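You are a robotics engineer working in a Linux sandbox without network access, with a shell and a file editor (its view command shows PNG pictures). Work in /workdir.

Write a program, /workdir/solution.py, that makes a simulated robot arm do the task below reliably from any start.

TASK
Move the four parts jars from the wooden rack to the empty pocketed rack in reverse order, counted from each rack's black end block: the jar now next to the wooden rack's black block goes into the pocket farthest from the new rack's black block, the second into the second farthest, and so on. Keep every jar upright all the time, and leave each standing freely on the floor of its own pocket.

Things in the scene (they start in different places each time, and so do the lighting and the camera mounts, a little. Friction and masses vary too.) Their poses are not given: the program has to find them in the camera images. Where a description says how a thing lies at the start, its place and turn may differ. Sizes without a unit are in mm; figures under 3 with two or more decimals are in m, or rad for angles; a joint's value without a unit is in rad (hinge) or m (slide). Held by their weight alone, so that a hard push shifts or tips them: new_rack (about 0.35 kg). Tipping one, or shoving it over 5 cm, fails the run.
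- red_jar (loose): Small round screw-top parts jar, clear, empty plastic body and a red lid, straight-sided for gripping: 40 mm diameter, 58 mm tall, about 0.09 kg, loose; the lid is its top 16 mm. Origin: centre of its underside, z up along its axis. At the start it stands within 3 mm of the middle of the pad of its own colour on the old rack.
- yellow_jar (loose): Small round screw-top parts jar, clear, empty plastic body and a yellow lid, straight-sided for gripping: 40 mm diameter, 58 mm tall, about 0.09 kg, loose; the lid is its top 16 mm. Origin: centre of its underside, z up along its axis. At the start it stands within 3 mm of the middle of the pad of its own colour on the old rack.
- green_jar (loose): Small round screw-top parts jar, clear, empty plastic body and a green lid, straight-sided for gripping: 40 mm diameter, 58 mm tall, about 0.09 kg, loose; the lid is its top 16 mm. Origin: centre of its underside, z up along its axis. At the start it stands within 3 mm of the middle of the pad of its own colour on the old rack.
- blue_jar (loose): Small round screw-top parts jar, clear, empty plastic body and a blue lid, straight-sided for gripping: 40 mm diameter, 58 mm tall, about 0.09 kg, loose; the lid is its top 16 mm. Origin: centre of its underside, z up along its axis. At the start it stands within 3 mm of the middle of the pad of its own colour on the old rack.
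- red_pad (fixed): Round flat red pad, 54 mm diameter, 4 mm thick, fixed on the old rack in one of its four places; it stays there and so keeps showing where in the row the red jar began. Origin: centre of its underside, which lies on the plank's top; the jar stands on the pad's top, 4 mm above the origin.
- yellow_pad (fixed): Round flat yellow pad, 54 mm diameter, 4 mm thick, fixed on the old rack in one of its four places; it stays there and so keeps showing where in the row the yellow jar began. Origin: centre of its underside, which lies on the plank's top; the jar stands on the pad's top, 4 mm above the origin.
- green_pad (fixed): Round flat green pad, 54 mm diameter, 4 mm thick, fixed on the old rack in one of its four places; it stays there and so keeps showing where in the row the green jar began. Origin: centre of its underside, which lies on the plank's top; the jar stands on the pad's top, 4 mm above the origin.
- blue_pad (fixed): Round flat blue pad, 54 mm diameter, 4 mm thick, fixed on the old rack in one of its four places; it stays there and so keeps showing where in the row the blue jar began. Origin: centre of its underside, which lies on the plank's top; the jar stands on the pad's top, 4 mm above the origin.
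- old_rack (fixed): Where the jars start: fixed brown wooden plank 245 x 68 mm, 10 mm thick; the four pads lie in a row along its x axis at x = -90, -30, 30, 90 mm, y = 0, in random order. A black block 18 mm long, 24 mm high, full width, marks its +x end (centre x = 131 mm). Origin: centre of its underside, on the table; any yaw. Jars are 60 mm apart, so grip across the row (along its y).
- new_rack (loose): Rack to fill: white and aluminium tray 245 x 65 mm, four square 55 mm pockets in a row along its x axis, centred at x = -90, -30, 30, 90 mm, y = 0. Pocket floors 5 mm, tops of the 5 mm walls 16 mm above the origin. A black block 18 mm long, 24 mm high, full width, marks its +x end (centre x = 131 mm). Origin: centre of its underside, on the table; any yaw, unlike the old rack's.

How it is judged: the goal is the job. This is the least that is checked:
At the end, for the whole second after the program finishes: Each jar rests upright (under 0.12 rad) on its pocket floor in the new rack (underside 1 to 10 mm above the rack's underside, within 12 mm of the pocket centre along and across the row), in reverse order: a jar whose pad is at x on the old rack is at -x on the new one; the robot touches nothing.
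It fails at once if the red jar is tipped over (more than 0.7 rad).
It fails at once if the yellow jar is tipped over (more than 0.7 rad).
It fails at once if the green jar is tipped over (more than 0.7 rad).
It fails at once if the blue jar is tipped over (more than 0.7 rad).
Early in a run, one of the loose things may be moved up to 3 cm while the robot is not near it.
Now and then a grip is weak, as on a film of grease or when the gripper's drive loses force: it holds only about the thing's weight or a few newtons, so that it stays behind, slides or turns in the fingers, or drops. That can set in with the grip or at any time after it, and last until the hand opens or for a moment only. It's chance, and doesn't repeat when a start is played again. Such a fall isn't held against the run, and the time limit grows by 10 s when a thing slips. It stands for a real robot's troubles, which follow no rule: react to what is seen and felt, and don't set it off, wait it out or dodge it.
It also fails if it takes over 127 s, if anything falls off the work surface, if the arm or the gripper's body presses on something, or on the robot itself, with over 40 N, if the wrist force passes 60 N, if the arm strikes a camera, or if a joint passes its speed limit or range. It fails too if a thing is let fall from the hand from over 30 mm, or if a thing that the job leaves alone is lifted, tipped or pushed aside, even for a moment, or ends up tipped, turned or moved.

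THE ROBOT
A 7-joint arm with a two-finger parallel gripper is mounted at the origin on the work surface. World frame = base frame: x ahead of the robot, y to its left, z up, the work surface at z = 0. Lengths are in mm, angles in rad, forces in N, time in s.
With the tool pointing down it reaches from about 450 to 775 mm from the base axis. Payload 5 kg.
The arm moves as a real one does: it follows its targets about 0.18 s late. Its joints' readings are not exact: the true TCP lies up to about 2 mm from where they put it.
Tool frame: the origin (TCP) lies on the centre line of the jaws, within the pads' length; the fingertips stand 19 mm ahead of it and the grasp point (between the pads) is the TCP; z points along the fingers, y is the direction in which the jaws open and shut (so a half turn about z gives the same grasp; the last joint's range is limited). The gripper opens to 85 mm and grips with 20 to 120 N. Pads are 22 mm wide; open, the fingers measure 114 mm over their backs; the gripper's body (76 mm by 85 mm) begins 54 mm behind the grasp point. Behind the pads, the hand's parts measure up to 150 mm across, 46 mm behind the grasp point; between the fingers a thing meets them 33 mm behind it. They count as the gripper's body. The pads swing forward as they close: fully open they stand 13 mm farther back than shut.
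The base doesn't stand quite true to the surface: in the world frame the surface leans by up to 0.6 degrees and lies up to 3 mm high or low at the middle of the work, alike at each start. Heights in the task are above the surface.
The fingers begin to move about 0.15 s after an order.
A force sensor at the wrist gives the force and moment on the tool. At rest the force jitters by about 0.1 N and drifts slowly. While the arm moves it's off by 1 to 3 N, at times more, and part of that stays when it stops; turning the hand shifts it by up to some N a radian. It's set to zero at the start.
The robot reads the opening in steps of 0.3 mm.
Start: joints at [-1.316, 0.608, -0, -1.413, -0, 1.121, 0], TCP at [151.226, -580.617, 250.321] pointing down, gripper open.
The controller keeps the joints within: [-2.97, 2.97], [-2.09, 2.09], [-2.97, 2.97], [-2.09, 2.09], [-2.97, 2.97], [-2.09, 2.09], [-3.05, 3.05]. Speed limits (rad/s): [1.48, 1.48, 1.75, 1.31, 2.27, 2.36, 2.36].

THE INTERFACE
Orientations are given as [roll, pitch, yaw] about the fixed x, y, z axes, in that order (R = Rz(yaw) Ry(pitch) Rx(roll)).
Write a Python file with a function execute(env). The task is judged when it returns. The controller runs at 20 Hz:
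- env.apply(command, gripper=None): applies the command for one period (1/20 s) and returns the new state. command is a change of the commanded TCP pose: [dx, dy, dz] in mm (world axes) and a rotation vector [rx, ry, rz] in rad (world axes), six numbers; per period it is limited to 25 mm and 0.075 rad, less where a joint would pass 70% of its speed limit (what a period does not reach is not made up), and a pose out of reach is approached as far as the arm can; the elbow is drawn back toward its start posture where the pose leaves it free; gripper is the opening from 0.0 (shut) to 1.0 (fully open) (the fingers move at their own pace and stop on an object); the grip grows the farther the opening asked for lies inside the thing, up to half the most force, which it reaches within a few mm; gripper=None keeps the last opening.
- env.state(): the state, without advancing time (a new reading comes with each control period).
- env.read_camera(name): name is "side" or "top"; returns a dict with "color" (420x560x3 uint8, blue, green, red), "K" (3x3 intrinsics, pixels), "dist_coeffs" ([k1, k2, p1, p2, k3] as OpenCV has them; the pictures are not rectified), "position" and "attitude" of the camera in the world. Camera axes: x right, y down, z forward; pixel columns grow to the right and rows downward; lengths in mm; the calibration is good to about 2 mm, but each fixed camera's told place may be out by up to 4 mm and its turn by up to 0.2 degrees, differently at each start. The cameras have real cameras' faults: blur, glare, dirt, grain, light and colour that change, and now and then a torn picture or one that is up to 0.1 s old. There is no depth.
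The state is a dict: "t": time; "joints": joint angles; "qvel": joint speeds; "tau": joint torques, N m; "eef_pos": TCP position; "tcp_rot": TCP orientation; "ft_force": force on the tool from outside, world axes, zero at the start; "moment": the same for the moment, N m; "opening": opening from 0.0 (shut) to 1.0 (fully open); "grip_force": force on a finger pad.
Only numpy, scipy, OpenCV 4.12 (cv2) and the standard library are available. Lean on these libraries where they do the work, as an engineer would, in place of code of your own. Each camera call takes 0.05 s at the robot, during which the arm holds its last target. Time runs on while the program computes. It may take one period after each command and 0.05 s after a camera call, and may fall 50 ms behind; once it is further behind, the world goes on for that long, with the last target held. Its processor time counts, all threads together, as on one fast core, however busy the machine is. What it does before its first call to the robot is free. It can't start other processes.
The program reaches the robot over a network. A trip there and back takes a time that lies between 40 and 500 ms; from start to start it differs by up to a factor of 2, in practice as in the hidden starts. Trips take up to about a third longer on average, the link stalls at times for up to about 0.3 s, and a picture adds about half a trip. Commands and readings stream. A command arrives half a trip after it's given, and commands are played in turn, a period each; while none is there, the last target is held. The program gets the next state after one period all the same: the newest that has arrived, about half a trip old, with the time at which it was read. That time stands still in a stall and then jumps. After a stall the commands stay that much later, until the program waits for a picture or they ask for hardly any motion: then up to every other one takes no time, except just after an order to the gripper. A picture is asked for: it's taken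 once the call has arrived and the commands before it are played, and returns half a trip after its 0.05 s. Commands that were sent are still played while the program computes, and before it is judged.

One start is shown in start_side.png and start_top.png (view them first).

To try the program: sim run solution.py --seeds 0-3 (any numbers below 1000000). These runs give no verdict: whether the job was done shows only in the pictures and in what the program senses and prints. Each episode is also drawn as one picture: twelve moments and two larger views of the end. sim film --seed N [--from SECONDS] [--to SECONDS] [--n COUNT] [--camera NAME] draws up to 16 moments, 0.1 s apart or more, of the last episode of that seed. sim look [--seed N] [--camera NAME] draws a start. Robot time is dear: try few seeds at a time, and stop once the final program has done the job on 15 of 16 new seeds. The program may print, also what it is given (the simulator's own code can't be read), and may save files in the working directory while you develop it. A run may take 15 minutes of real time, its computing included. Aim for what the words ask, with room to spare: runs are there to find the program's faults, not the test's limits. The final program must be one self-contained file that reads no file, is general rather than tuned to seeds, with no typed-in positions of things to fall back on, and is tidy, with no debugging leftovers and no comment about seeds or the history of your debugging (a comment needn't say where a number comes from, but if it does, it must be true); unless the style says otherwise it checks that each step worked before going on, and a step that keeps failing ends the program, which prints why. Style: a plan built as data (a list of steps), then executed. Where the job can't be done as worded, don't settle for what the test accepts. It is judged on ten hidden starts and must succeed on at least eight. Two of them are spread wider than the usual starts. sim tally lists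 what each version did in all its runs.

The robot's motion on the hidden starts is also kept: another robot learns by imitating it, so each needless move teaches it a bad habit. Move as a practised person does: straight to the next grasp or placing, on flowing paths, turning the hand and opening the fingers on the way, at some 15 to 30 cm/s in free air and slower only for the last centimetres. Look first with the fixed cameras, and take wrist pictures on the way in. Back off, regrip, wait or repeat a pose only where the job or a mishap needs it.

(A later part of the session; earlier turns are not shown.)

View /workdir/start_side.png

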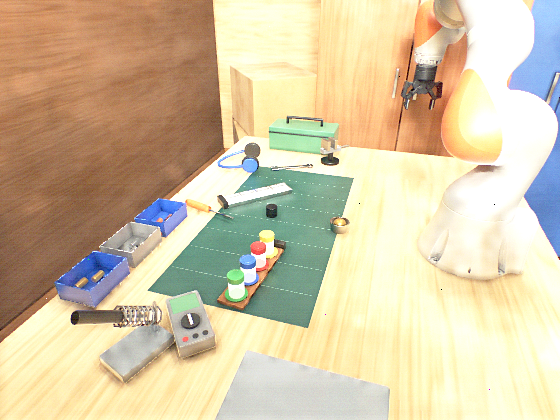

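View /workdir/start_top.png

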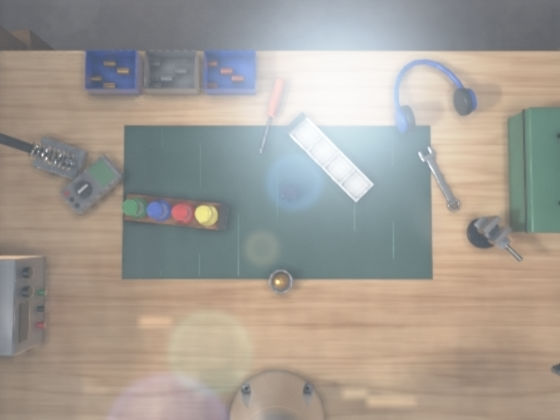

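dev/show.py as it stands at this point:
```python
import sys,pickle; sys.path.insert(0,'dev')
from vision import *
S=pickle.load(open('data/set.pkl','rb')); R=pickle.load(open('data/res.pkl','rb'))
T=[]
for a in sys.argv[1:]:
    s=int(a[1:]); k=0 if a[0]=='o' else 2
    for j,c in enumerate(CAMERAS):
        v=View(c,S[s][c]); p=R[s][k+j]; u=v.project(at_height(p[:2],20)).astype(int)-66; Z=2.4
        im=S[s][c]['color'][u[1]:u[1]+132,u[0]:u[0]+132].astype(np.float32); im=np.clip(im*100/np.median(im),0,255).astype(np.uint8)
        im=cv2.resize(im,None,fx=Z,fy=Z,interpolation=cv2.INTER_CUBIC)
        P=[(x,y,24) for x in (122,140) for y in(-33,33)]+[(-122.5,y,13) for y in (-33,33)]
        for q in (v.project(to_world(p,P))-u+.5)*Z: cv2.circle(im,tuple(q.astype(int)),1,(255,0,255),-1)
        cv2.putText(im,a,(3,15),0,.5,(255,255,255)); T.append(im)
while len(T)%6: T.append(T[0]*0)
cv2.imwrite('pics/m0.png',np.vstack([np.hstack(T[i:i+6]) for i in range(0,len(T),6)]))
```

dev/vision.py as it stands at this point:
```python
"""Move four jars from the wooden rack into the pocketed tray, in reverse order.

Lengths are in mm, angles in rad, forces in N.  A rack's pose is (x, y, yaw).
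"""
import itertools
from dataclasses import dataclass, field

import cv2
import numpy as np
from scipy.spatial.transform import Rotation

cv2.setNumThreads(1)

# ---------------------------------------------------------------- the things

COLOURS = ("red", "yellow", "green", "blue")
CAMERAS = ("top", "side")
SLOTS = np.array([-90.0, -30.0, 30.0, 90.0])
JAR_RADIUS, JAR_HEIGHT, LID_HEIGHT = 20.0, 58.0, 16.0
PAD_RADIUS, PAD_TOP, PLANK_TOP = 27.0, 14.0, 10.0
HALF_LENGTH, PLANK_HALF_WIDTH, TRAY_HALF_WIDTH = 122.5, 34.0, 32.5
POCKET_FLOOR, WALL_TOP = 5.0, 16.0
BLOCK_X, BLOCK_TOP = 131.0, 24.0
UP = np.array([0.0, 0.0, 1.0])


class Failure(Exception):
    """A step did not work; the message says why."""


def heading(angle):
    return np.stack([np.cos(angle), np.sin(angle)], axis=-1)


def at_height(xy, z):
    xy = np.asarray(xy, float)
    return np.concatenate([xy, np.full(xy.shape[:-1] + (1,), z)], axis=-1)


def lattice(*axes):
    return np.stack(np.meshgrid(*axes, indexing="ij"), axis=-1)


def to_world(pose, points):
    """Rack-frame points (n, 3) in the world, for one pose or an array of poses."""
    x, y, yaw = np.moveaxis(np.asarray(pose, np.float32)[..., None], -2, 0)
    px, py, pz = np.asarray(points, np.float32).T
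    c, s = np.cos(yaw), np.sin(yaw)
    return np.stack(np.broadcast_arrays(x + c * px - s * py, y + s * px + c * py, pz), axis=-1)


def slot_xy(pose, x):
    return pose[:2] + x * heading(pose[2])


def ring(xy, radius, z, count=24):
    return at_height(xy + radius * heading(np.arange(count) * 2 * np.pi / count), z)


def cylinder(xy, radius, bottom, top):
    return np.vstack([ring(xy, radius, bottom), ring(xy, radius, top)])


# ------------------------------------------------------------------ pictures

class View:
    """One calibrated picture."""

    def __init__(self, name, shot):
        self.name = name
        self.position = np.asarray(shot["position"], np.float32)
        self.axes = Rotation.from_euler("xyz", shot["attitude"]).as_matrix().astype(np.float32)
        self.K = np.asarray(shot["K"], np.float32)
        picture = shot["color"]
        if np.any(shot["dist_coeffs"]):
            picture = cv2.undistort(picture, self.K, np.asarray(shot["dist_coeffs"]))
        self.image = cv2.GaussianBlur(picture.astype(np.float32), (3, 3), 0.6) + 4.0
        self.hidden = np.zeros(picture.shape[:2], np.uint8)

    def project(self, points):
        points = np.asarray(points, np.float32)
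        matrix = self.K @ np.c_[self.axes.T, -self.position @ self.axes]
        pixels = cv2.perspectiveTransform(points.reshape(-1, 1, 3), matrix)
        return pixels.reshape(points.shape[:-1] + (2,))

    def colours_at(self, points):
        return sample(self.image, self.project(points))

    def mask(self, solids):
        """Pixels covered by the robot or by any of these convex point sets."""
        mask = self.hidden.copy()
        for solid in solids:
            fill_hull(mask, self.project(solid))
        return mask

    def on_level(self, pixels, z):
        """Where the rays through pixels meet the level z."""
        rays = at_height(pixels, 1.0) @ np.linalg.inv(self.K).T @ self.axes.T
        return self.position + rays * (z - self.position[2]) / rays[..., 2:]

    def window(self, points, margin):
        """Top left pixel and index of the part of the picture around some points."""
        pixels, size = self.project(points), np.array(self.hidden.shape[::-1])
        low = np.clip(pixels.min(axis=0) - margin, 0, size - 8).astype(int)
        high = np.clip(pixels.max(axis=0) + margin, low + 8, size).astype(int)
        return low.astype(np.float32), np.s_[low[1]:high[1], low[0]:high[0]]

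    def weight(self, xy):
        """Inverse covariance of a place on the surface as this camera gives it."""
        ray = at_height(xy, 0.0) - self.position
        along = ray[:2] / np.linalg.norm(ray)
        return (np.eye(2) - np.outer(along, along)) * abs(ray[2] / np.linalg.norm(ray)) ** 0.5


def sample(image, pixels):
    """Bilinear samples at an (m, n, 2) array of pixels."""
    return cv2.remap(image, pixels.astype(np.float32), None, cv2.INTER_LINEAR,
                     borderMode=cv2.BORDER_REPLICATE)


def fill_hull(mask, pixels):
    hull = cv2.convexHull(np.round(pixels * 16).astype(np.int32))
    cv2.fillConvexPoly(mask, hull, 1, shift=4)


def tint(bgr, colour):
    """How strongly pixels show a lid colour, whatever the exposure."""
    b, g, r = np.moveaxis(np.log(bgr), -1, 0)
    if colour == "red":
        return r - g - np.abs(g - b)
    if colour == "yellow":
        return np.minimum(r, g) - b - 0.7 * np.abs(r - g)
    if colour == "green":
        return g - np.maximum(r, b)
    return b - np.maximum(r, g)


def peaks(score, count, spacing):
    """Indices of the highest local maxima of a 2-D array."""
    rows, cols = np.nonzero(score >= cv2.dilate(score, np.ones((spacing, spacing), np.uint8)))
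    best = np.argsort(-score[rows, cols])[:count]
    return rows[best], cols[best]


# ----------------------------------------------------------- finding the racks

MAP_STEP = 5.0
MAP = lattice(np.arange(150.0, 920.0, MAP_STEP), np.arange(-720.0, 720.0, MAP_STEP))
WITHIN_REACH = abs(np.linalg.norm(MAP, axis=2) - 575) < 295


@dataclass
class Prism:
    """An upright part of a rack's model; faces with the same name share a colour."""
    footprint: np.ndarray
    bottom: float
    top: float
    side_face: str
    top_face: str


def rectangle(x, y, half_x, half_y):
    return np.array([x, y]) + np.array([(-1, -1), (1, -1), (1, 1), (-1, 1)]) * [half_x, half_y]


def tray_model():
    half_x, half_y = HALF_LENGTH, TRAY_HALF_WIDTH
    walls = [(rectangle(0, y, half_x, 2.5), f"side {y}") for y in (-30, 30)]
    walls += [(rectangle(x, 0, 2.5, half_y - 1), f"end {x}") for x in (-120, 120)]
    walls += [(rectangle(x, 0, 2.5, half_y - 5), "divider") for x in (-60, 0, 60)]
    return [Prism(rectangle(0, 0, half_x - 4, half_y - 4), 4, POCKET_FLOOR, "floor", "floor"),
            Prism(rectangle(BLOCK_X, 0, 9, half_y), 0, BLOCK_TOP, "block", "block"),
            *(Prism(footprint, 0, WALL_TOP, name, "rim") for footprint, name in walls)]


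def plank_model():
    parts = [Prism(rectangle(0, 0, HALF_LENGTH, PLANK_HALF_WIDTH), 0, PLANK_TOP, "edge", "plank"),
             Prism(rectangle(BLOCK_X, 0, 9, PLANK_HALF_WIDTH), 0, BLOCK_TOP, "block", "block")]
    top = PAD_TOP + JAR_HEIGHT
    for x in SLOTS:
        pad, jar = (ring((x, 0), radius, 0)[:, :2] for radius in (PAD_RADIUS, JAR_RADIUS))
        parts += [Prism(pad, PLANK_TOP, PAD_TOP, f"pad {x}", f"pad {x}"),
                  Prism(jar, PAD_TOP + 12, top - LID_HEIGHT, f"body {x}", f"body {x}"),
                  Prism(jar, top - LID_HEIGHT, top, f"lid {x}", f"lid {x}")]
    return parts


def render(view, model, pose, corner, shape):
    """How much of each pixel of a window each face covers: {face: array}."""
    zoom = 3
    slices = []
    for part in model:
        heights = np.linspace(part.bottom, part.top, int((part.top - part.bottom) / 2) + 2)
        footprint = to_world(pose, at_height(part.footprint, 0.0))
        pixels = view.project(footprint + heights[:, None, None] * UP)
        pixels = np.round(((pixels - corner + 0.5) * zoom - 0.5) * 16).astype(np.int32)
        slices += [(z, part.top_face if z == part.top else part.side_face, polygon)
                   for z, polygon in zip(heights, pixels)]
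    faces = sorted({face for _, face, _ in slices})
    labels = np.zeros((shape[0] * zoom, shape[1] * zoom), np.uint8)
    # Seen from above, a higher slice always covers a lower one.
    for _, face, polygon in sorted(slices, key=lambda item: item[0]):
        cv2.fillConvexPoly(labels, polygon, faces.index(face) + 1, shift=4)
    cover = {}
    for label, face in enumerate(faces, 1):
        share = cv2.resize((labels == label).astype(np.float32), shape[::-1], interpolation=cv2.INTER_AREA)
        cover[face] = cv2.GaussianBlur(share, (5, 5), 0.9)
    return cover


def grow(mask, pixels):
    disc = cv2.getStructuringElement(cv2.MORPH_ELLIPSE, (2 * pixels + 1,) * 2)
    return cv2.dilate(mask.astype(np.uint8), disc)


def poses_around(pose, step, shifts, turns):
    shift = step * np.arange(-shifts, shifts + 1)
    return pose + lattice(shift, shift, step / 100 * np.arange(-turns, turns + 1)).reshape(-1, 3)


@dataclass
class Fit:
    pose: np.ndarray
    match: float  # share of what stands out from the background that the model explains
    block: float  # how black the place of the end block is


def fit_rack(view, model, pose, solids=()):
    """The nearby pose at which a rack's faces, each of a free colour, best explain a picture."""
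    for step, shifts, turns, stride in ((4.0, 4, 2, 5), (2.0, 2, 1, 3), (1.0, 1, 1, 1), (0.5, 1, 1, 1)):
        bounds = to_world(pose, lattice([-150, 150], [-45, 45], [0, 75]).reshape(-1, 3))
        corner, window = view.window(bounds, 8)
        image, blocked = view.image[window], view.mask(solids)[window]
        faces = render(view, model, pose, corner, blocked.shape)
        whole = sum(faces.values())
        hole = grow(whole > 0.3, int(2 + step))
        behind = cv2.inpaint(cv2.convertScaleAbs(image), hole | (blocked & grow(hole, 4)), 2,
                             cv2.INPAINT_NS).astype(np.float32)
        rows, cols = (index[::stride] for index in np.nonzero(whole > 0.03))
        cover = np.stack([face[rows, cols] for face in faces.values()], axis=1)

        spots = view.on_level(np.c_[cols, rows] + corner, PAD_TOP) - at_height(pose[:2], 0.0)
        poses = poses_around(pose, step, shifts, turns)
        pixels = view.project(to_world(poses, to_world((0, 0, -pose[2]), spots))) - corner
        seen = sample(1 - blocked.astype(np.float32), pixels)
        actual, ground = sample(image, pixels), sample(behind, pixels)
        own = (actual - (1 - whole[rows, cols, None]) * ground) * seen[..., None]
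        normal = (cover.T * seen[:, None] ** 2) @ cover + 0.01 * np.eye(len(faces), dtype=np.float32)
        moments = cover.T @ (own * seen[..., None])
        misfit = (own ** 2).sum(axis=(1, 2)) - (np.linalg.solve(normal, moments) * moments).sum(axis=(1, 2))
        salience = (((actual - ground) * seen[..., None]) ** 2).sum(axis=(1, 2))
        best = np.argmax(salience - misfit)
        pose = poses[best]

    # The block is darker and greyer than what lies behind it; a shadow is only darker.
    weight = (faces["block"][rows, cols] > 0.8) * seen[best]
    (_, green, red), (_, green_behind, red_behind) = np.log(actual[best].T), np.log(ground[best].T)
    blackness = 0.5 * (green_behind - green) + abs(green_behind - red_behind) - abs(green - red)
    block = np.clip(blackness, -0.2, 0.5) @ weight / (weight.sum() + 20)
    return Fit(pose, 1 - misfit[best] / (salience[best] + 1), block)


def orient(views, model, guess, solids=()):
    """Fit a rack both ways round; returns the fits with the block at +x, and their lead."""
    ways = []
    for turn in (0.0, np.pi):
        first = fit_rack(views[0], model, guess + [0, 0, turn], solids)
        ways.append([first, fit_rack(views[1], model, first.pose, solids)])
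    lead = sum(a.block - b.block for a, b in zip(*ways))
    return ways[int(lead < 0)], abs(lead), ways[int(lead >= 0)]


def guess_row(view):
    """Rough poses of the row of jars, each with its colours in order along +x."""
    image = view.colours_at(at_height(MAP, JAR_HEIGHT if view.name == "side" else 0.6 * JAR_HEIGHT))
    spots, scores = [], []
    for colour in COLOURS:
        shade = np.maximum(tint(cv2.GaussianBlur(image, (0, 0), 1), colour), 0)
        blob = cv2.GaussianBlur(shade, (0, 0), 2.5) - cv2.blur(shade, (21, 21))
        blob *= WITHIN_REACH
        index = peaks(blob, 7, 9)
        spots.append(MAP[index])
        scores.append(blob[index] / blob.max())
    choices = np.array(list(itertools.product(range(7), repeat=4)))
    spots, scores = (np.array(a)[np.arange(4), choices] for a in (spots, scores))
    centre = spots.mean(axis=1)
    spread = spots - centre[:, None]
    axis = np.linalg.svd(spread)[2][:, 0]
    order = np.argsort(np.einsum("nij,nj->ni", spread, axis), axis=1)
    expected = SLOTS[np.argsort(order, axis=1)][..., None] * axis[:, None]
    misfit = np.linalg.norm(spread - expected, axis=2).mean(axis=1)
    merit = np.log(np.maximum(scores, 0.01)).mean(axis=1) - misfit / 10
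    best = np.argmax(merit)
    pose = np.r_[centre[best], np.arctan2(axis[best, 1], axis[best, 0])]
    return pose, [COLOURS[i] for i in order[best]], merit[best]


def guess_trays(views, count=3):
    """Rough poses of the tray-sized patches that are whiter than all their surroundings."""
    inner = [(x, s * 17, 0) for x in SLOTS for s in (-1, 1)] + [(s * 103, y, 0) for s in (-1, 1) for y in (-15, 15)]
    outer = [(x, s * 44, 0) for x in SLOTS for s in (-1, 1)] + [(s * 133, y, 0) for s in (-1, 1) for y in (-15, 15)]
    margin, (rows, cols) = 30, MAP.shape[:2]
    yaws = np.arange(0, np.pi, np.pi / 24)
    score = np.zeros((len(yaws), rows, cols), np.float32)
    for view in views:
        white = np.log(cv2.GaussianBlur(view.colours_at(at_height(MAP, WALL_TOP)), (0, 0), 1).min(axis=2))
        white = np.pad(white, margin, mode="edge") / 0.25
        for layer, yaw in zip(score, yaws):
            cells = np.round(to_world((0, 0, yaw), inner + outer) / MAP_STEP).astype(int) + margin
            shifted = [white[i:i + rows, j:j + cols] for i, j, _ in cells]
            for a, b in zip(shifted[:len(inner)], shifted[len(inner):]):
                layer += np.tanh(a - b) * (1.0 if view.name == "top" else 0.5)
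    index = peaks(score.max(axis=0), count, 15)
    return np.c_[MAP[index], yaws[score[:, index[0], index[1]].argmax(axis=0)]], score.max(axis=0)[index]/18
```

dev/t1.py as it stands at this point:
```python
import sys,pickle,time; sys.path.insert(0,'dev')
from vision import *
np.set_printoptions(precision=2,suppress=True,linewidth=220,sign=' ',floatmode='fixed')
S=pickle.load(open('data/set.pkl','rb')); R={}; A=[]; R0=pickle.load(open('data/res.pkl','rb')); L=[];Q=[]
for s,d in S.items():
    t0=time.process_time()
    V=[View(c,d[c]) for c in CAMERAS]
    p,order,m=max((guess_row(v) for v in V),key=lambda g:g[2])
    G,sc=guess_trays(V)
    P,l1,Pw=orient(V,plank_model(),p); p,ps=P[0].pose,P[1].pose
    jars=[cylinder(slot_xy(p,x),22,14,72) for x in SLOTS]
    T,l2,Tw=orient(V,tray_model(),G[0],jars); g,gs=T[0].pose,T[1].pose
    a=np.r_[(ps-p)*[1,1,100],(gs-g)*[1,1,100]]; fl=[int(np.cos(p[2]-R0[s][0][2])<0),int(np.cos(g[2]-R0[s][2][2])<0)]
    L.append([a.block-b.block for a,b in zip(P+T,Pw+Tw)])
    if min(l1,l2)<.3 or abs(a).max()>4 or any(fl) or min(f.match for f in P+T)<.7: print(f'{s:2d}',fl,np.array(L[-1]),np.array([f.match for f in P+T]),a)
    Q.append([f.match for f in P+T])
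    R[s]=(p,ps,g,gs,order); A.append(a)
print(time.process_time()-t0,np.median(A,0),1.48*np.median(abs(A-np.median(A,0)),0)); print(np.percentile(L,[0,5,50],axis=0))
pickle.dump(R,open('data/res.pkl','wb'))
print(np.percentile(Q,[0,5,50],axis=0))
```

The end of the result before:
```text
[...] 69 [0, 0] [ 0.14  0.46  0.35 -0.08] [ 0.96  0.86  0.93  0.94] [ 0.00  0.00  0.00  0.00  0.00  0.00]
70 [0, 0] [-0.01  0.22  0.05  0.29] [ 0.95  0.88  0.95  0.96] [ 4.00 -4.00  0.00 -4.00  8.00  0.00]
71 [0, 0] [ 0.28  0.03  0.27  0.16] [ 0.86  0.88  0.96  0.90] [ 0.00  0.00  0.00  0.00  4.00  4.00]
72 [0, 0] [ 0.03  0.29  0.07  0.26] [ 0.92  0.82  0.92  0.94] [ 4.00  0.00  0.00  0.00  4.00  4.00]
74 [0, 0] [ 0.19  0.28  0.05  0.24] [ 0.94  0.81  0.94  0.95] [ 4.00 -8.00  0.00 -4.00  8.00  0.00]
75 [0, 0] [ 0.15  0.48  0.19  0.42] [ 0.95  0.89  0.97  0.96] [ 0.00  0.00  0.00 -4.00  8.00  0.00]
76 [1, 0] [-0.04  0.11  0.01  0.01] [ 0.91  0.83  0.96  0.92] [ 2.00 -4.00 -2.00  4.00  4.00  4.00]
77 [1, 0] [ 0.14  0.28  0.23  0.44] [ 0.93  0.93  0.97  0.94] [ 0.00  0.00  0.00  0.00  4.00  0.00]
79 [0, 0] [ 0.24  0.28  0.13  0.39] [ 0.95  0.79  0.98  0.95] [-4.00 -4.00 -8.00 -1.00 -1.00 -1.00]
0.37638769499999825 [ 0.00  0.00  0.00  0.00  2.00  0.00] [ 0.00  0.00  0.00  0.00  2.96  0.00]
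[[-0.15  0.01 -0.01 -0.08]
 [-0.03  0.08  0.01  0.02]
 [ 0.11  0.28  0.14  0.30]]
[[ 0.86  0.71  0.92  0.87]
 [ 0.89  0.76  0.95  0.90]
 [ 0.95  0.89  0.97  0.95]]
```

```bash
cd /workdir; python3 - <<'E'
s=open('dev/vision.py').read()
a=s.index('@dataclass\nclass Prism'); b=s.index('def guess_row')
s=s[:a]+'''def edge(start, end, count):
    """Points along a straight edge, each followed by its direction: (count, 6)."""
    start, span = np.array(start, float), np.subtract(end, start)
    points = start + (np.arange(count)[:, None] + 0.75) / (count + 0.5) * span
    return np.hstack([points, np.tile(span / np.linalg.norm(span), (count, 1))])


def polygon_edges(corners, spacing):
    """Edge points of a polygon that runs anticlockwise as the camera sees it."""
    return np.vstack([edge(a, b, min(20, int(np.linalg.norm(b - a) / spacing)))
                      for a, b in zip(corners, np.roll(corners, -1, axis=0))])


def box(x_range, half_width, top):
    return lattice(x_range, [-half_width, half_width], [0.0, top]).reshape(-1, 3)


def poses_around(pose, step, shifts, turns):
    shift = step * np.arange(-shifts, shifts + 1)
    return pose + lattice(shift, shift, step / 100 * np.arange(-turns, turns + 1)).reshape(-1, 3)


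def edge_strengths(view, poses, groups, free, gap):
    """Contrast and visibility of every edge point at each of some nearly equal poses.

    A group is (edges, contrast), where contrast(inside, outside) rates the two colours.
    """
    strengths, seen = [], []
    middle = poses.mean(axis=0)
    for edges, contrast in groups:
        points = edges[:, :3]
        tail, head = (view.project(to_world(middle, p)) for p in (points, points + edges[:, 3:]))
        inward = gap * unit(head - tail)[:, ::-1] * np.float32([1, -1])
        pixels = view.project(to_world(poses, points))
        strengths.append(contrast(sample(view.image, pixels + inward), sample(view.image, pixels - inward)))
        seen.append(sample(free, pixels))
    return np.hstack(strengths), np.hstack(seen)


def block_contrast(inside, outside):
    """The block is darker and greyer than what lies around it; a shadow is only darker."""
    (_, green, red), (_, green_out, red_out) = (np.moveaxis(np.log(c), -1, 0) for c in (inside, outside))
    return np.clip(0.5 * (green_out - green) + abs(green_out - red_out) - abs(green - red), -0.4, 0.6)


class Rack:
    """The edge model of a rack, and how to fit it to a picture."""
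    half_width = top = 0.0

    def own_edges(self, view, pose, level):
        raise NotImplementedError

    def own_solids(self, pose):
        return []

    def rim(self):
        x, y = HALF_LENGTH, self.half_width
        return polygon_edges(at_height([(x, y), (-x, y), (-x, -y), (x, -y)], self.top), 6.5)

    def block_edges(self, view, pose):
        """The black block's silhouette against the table."""
        corners = box([BLOCK_X - 9, BLOCK_X + 9], self.half_width, BLOCK_TOP)
        hull = cv2.convexHull(view.project(to_world(pose, corners)), clockwise=True, returnPoints=False)
        edges = polygon_edges(corners[hull.ravel()], 5.0)
        body = to_world(pose, box([-HALF_LENGTH, HALF_LENGTH + 4], self.half_width + 3, self.top + 3))
        body = cv2.convexHull(view.project(body))
        pixels = view.project(to_world(pose, edges[:, :3])).tolist()
        return edges[[cv2.pointPolygonTest(body, p, False) < 0 for p in pixels]], block_contrast

    def block_evidence(self, view, pose, solids):
        """How clearly the black block shows at the +x end of a pose."""
        free = view.free([*solids, *self.own_solids(pose)])
        strength, seen = edge_strengths(view, poses_around(pose, 1.5, 1, 0),
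                                        [self.block_edges(view, pose)], free, 2.0)
        return np.max((strength * seen).sum(axis=1) / (seen.sum(axis=1) + 4))

    def fit(self, view, pose, solids, with_block):
        """The nearby pose that fits best, and the share of edge points that support it."""
        spots = lattice(np.linspace(-110, 110, 23), np.linspace(-40, 40, 9), [self.top])
        level = np.percentile(view.colours_at(to_world([pose], spots.reshape(-1, 3))), 80)
        groups = self.own_edges(view, pose, level)
        if with_block:
            groups.append(self.block_edges(view, pose))
        start, weight = pose[:2], view.weight(pose[:2])
        for step, shifts in ((3.0, 5), (1.5, 2), (0.5, 2)):
            poses = poses_around(pose, step, shifts, 2)
            free = view.free([*solids, *self.own_solids(pose)])
            strength, seen = edge_strengths(view, poses, groups, free, 1.5 if step > 2 else 1.0)
            score = (np.arcsinh(strength / 0.1) * seen).sum(axis=1) / (seen.sum(axis=1) + 5)
            shift = poses[:, :2] - start
            best = np.argmax(score - 0.002 * ((shift @ weight) * shift).sum(axis=1))
            pose = poses[best]
        rim = slice(len(self.rim()))
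        return pose, (strength[best, rim] > 0.08) @ seen[best, rim] / (seen[best, rim].sum() + 1)

    def locate(self, views, guess, solids=()):
        """Each camera's pose of the rack, the edge support, and how sure the block's end is."""
        rough = {}
        for view in views:
            guess = rough[view.name] = self.fit(view, guess, solids, False)[0]
        leads = [self.block_evidence(view, rough[view.name], solids)
                   - self.block_evidence(view, rough[view.name] + HALF_TURN, solids) for view in views]
        lead = sum(leads)
        fits = [self.fit(view, rough[view.name] + HALF_TURN * (lead < 0), solids, True) for view in views]
        return fits, np.array(leads) * np.sign(lead)


class Plank(Rack):
    half_width, top = PLANK_HALF_WIDTH, PLANK_TOP

    def own_edges(self, view, pose, level):
        def contrast(inside, outside):
            step = (inside - outside) / level
            return 2 * np.linalg.norm(step - 0.6 * step.mean(axis=-1, keepdims=True), axis=-1)

        pads = [polygon_edges(ring((x, 0), PAD_RADIUS, PAD_TOP - 2, 16), 10.0) for x in SLOTS]
        return [(np.vstack([self.rim(), *pads]), contrast)]

    def own_solids(self, pose):
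        return [jar_solid(slot_xy(pose, x), PAD_TOP, -4.0) for x in SLOTS]


class Tray(Rack):
    half_width, top = TRAY_HALF_WIDTH, WALL_TOP

    def own_edges(self, view, pose, level):
        def whiter(inside, outside):
            return np.maximum((inside - outside) @ np.float32([0.5, 0.2, 0.3]) / level, 0)

        def rim_contrast(inside, outside):
            return np.maximum(whiter(inside, outside), 0.2 * np.linalg.norm(inside - outside, axis=-1) / level)

        groups = [(self.rim(), rim_contrast)]
        sight = to_world((0, 0, -pose[2]), [view.position - at_height(pose[:2], 0.0)])[0]
        if sight[2] < 0.8 * np.linalg.norm(sight):
            # Seen at a slant, the white floors stand out against the far walls.
            square = POCKET_HALF_WIDTH * np.array([(1, 1), (-1, 1), (-1, -1), (1, -1)])
            floors = np.vstack([polygon_edges(at_height(square + (x, 0), POCKET_FLOOR), 9.0) for x in SLOTS])
            at_rim = floors[:, :2] + sight[:2] / sight[2] * (WALL_TOP - POCKET_FLOOR)
            at_rim[:, 0] -= np.repeat(SLOTS, len(floors) // 4)
            groups.append((floors[abs(at_rim).max(axis=1) < POCKET_HALF_WIDTH - 1], whiter))
        return groups


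'''+s[b:]
s=s.replace('''def cylinder(xy, radius, bottom, top):
    return np.vstack([ring(xy, radius, bottom), ring(xy, radius, top)])
''','''def jar_solid(xy, bottom, margin=0.0):
    return np.vstack([ring(xy, JAR_RADIUS + margin, z) for z in (bottom - margin, bottom + JAR_HEIGHT + margin)])


def unit(vector):
    return vector / np.maximum(np.linalg.norm(vector, axis=-1, keepdims=True), 1e-9)
''')
s=s.replace("POCKET_FLOOR, WALL_TOP = 5.0, 16.0","POCKET_HALF_WIDTH, POCKET_FLOOR, WALL_TOP = 27.5, 5.0, 16.0").replace("UP = np.array([0.0, 0.0, 1.0])","UP = np.array([0.0, 0.0, 1.0])\nHALF_TURN = np.array([0.0, 0.0, np.pi])")
a=s.index('    def mask('); b=s.index('    def on_level')
s=s[:a]+'''    def free(self, solids):
        """1 for the pixels that are clear of the robot and of these convex point sets, else 0."""
        mask = self.hidden.copy()
        for solid in solids:
            fill_hull(mask, self.project(solid))
        return 1 - cv2.dilate(mask, np.ones((3, 3), np.uint8)).astype(np.float32)

'''+s[b:]
open('dev/vision.py','w').write(s)
E
cat > dev/t1.py <<'E'
import sys,pickle,time; sys.path.insert(0,'dev')
from vision import *
np.set_printoptions(precision=2,suppress=True,linewidth=220,sign=' ',floatmode='fixed')
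S=pickle.load(open('data/set.pkl','rb')); R={}; A=[]; R0=pickle.load(open('data/res.pkl','rb')); L=[];Q=[]
for s,d in S.items():
    t0=time.process_time()
    V=[View(c,d[c]) for c in CAMERAS]
    p,order,m=max((guess_row(v) for v in V),key=lambda g:g[2])
    G,sc=guess_trays(V)
    P,l1=Plank().locate(V,p); p,ps=P[0][0],P[1][0]
    jars=[jar_solid(slot_xy(p,x),14,2) for x in SLOTS]
    T,l2=Tray().locate(V,G[0],jars); g,gs=T[0][0],T[1][0]
    a=np.r_[(ps-p)*[1,1,100],(gs-g)*[1,1,100]]; fl=[int(np.cos(p[2]-R0[s][0][2])<0),int(np.cos(g[2]-R0[s][2][2])<0)]
    L.append(np.r_[l1,l2]); Q.append([f[1] for f in P+T])
    if min(l1.sum(),l2.sum())<.25 or abs(a).max()>5 or any(fl) or min(Q[-1])<.7: print(f'{s:2d}',fl,np.array(L[-1]),np.array(Q[-1]),a)
    R[s]=(p,ps,g,gs,order); A.append(a)
print(time.process_time()-t0,np.median(A,0),1.48*np.median(abs(A-np.median(A,0)),0)); print(np.percentile(L,[0,5,50],axis=0));print(np.percentile(Q,[0,5,50],axis=0))
pickle.dump(R,open('data/res.pkl','wb'))
E
OMP_NUM_THREADS=1 python3 dev/t1.py
```

```text
 4 [0, 0] [ 0.10  0.10  0.14  0.18] [ 0.98  0.98  0.98  0.98] [ 0.50  3.50  4.00  0.50  2.50  1.50]
 5 [0, 0] [ 0.21 -0.05  0.10  0.36] [ 0.98  0.98  0.85  0.77] [ 0.50 -0.50 -0.50 14.00  5.00  0.00]
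11 [0, 0] [ 0.04  0.19  0.02  0.37] [ 0.98  0.98  0.98  0.97] [ 0.00  3.50  1.00 -1.00  1.00  0.50]
12 [0, 0] [ 0.24  0.26  0.07  0.44] [ 0.96  0.97  0.98  0.97] [ 0.00 10.50  0.50 -1.50  1.50 -0.50]
13 [0, 0] [ 0.13  0.33  0.04  0.10] [ 0.98  0.97  0.74  0.84] [ 0.00  2.00 -0.50 13.00  2.00  1.00]
15 [0, 0] [ 0.06  0.25  0.22  0.30] [ 0.98  0.98  0.97  0.61] [-1.50  2.50  2.00 -0.50  1.50  0.00]
20 [0, 0] [ 0.16  0.26  0.24  0.31] [ 0.94  0.98  0.98  0.84] [  2.50  30.50   5.50   5.50   9.50   4.50]
29 [1, 0] [ 0.07  0.04  0.05  0.11] [ 0.98  0.97  0.98  0.95] [-0.50  0.00 -0.50 -0.50  3.00 -0.50]
33 [0, 0] [ 0.30  0.18  0.23  0.38] [ 0.98  0.97  0.98  0.98] [-2.00  5.50  0.00 -1.00  0.00  0.50]
35 [0, 0] [ 0.26  0.40  0.27  0.47] [ 0.98  0.81  0.98  0.97] [-0.50  5.50 -0.50  0.50  1.00  0.00]
37 [0, 0] [ 0.16  0.40  0.11  0.44] [ 0.98  0.92  0.98  0.98] [ 1.00  5.50  1.00 -0.50  4.00  1.50]
39 [0, 0] [ 0.18  0.01  0.02  0.39] [ 0.95  0.98  0.98  0.98] [-1.50  6.50  0.50 -0.50  0.00  0.00]
46 [0, 1] [ 0.15  0.30  0.16  0.40] [ 0.98  0.93  0.98  0.92] [-1.00  2.00  0.00 -0.50  2.00  0.00]
52 [0, 0] [ 0.13  0.34  0.05  0.40] [ 0.98  0.98  0.98  0.98] [ 2.50 -7.00 -2.50  1.50  2.50  2.50]
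53 [0, 0] [ 0.10  0.25  0.09  0.41] [ 0.98  0.85  0.98  0.84] [  3.00  10.00   5.00   1.50   1.50   0.00]
55 [0, 0] [ 0.26  0.20  0.13  0.42] [ 0.98  0.97  0.98  0.98] [-0.50  8.00  0.50  1.00  1.00  0.00]
58 [0, 0] [ 0.24  0.20  0.04  0.21] [ 0.98  0.97  0.98  0.98] [-1.50  4.50 -0.50  0.00  0.50  0.50]
59 [0, 0] [ 0.08  0.38  0.07  0.33] [ 0.98  0.97  0.98  0.97] [-0.50  5.50 -1.00  2.00  0.50  0.00]
65 [0, 0] [ 0.02  0.28  0.35  0.46] [ 0.98  0.97  0.98  0.98] [-2.00  5.50  0.00 -1.00  2.00  0.00]
71 [0, 0] [ 0.20 -0.00  0.27  0.18] [ 0.93  0.81  0.97  0.90] [-0.50  1.50  0.00  0.00 -0.50  0.50]
72 [0, 0] [ 0.04  0.41  0.04  0.28] [ 0.98  0.98  0.98  0.98] [ 0.00  9.50  0.00 -1.00  1.00  1.00]
73 [0, 0] [ 0.13  0.31  0.13  0.41] [ 0.98  0.98  0.98  0.92] [ 1.00  2.00  0.50  1.00  6.00  1.50]
76 [0, 0] [-0.06  0.15  0.05  0.07] [ 0.96  0.90  0.98  0.98] [-1.50 -1.00 -0.50  0.00  1.50  1.00]
77 [0, 0] [ 0.18  0.29  0.19  0.51] [ 0.98  0.98  0.82  0.93] [-2.50  6.00  0.00  0.00  0.50 -1.00]
78 [0, 0] [ 0.20  0.47 -0.01  0.43] [ 0.96  0.92  0.77  0.97] [ 1.50  6.00  1.00 -2.50  4.00 -0.50]
0.12815195100000132 [-0.50  2.00  0.00  0.00  1.00  0.00] [ 1.48  2.22  0.74  1.48  1.48  0.74]
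[[-0.06 -0.05 -0.01  0.04]
 [ 0.02  0.10  0.02  0.14]
 [ 0.13  0.32  0.12  0.37]]
[[ 0.93  0.76  0.74  0.61]
 [ 0.95  0.79  0.82  0.79]
 [ 0.98  0.97  0.98  0.97]]
```

```bash
cd /workdir; python3 - <<'E'
s=open('dev/vision.py').read()
s=s.replace('''        fits = [self.fit(view, rough[view.name] + HALF_TURN * (lead < 0), solids, True) for view in views]''','''        fits = [self.fit(view, rough["top"] + HALF_TURN * (lead < 0), solids, True) for view in views]''')
s=s.replace('''            groups.append(self.block_edges(view, pose))
''','''            groups.append(self.block_edges(view, pose))
            if (view.position[:2] - pose[:2]) @ heading(pose[2]) > HALF_LENGTH:
                rim = groups[0][0]
                rim[rim[:, 0] == HALF_LENGTH, 2] = BLOCK_TOP
''')
open('dev/vision.py','w').write(s)
E
OMP_NUM_THREADS=1 python3 dev/t1.py; python3 dev/show.py n5 n13 n76 n29 o29 o76 o12 o52 o72 n9 n77 n78
```

View /workdir/pics/m0.png

```text
 4 [0, 0] [ 0.10  0.10  0.14  0.18] [ 0.98  0.98  0.98  0.98] [ 0.50  3.00  3.00  0.00  2.00  2.50]
 5 [0, 0] [ 0.21 -0.05  0.10  0.36] [ 0.98  0.98  0.85  0.77] [ 0.50  0.00 -0.50 13.50  5.00 -0.50]
11 [0, 0] [ 0.04  0.19  0.02  0.37] [ 0.98  0.96  0.98  0.97] [-0.50  3.50  1.00 -1.00  1.00  0.50]
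12 [0, 0] [ 0.24  0.26  0.07  0.44] [ 0.96  0.97  0.98  0.97] [-0.50 10.00  0.50 -1.00  2.00 -0.50]
13 [0, 0] [ 0.13  0.33  0.04  0.10] [ 0.98  0.97  0.74  0.84] [ 0.00  2.00 -0.50 12.50  2.00  1.00]
15 [0, 0] [ 0.06  0.25  0.22  0.30] [ 0.98  0.98  0.97  0.61] [-1.00  2.00  1.50 -0.50  1.50  0.00]
18 [0, 0] [ 0.08  0.26  0.18  0.42] [ 0.98  0.98  0.92  0.90] [-0.50  5.50  1.00  1.00  0.50  0.50]
20 [0, 0] [ 0.16  0.26  0.24  0.31] [ 0.94  0.69  0.98  0.75] [  3.50  15.50  14.00   5.50   9.00   4.50]
29 [0, 0] [ 0.07  0.04  0.05  0.11] [ 0.98  0.97  0.98  0.95] [-0.50  0.00 -0.50 -0.50  2.50 -0.50]
37 [0, 0] [ 0.16  0.40  0.11  0.44] [ 0.98  0.94  0.98  0.98] [ 0.50  6.00  1.00  0.00  4.00  1.50]
39 [0, 0] [ 0.18  0.01  0.02  0.39] [ 0.95  0.98  0.98  0.98] [-1.50  6.50  0.50 -0.50  0.50  0.00]
52 [0, 0] [ 0.13  0.34  0.05  0.40] [ 0.98  0.96  0.98  0.97] [ 2.00 -6.00 -2.00  1.00  2.50  2.50]
53 [0, 0] [ 0.10  0.25  0.09  0.41] [ 0.98  0.95  0.98  0.98] [ 2.50  6.50  2.50  1.50  2.00  0.00]
55 [0, 0] [ 0.26  0.20  0.13  0.42] [ 0.98  0.97  0.98  0.97] [-0.50  7.50  0.00  0.00  1.00 -0.50]
58 [0, 0] [ 0.24  0.20  0.04  0.21] [ 0.98  0.97  0.98  0.98] [-1.50  4.00 -0.50  0.00  0.50  0.50]
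59 [0, 0] [ 0.08  0.38  0.07  0.33] [ 0.98  0.97  0.98  0.97] [-1.00  5.50 -0.50  1.00  1.00  0.50]
65 [0, 0] [ 0.02  0.28  0.35  0.46] [ 0.98  0.97  0.98  0.98] [-2.00  5.50  0.00 -1.00  2.00  0.00]
71 [0, 0] [ 0.20 -0.00  0.27  0.18] [ 0.93  0.98  0.97  0.90] [ 0.00  2.50 -0.50  0.00 -0.50  0.50]
72 [0, 0] [ 0.04  0.41  0.04  0.28] [ 0.98  0.98  0.98  0.98] [ 0.00  9.50  0.00 -1.00  1.00  1.00]
73 [0, 0] [ 0.13  0.31  0.13  0.41] [ 0.98  0.98  0.98  0.92] [ 0.00  2.50  0.50  1.00  5.50  1.50]
74 [0, 0] [ 0.14  0.41 -0.00  0.26] [ 0.98  0.94  0.80  0.97] [-0.50 -1.50  1.50 -4.50  6.50  1.50]
76 [0, 0] [-0.06  0.15  0.05  0.07] [ 0.96  0.92  0.98  0.97] [-1.00 -0.50 -1.50 -1.50  2.00  1.50]
77 [0, 0] [ 0.18  0.29  0.19  0.51] [ 0.98  0.98  0.82  0.93] [-2.00  5.50  0.00  0.50  1.00 -1.00]
78 [0, 0] [ 0.20  0.47 -0.01  0.43] [ 0.96  0.94  0.79  0.97] [ 1.50  6.00  0.50 -3.00  4.50  0.00]
0.13229693899999972 [-0.25  2.00  0.00 -0.50  1.50  0.00] [ 1.11  2.22  0.74  0.74  1.48  0.74]
[[-0.06 -0.05 -0.01  0.04]
 [ 0.02  0.10  0.02  0.14]
 [ 0.13  0.32  0.12  0.37]]
[[ 0.93  0.69  0.74  0.61]
 [ 0.95  0.94  0.82  0.81]
 [ 0.98  0.98  0.98  0.97]]
```

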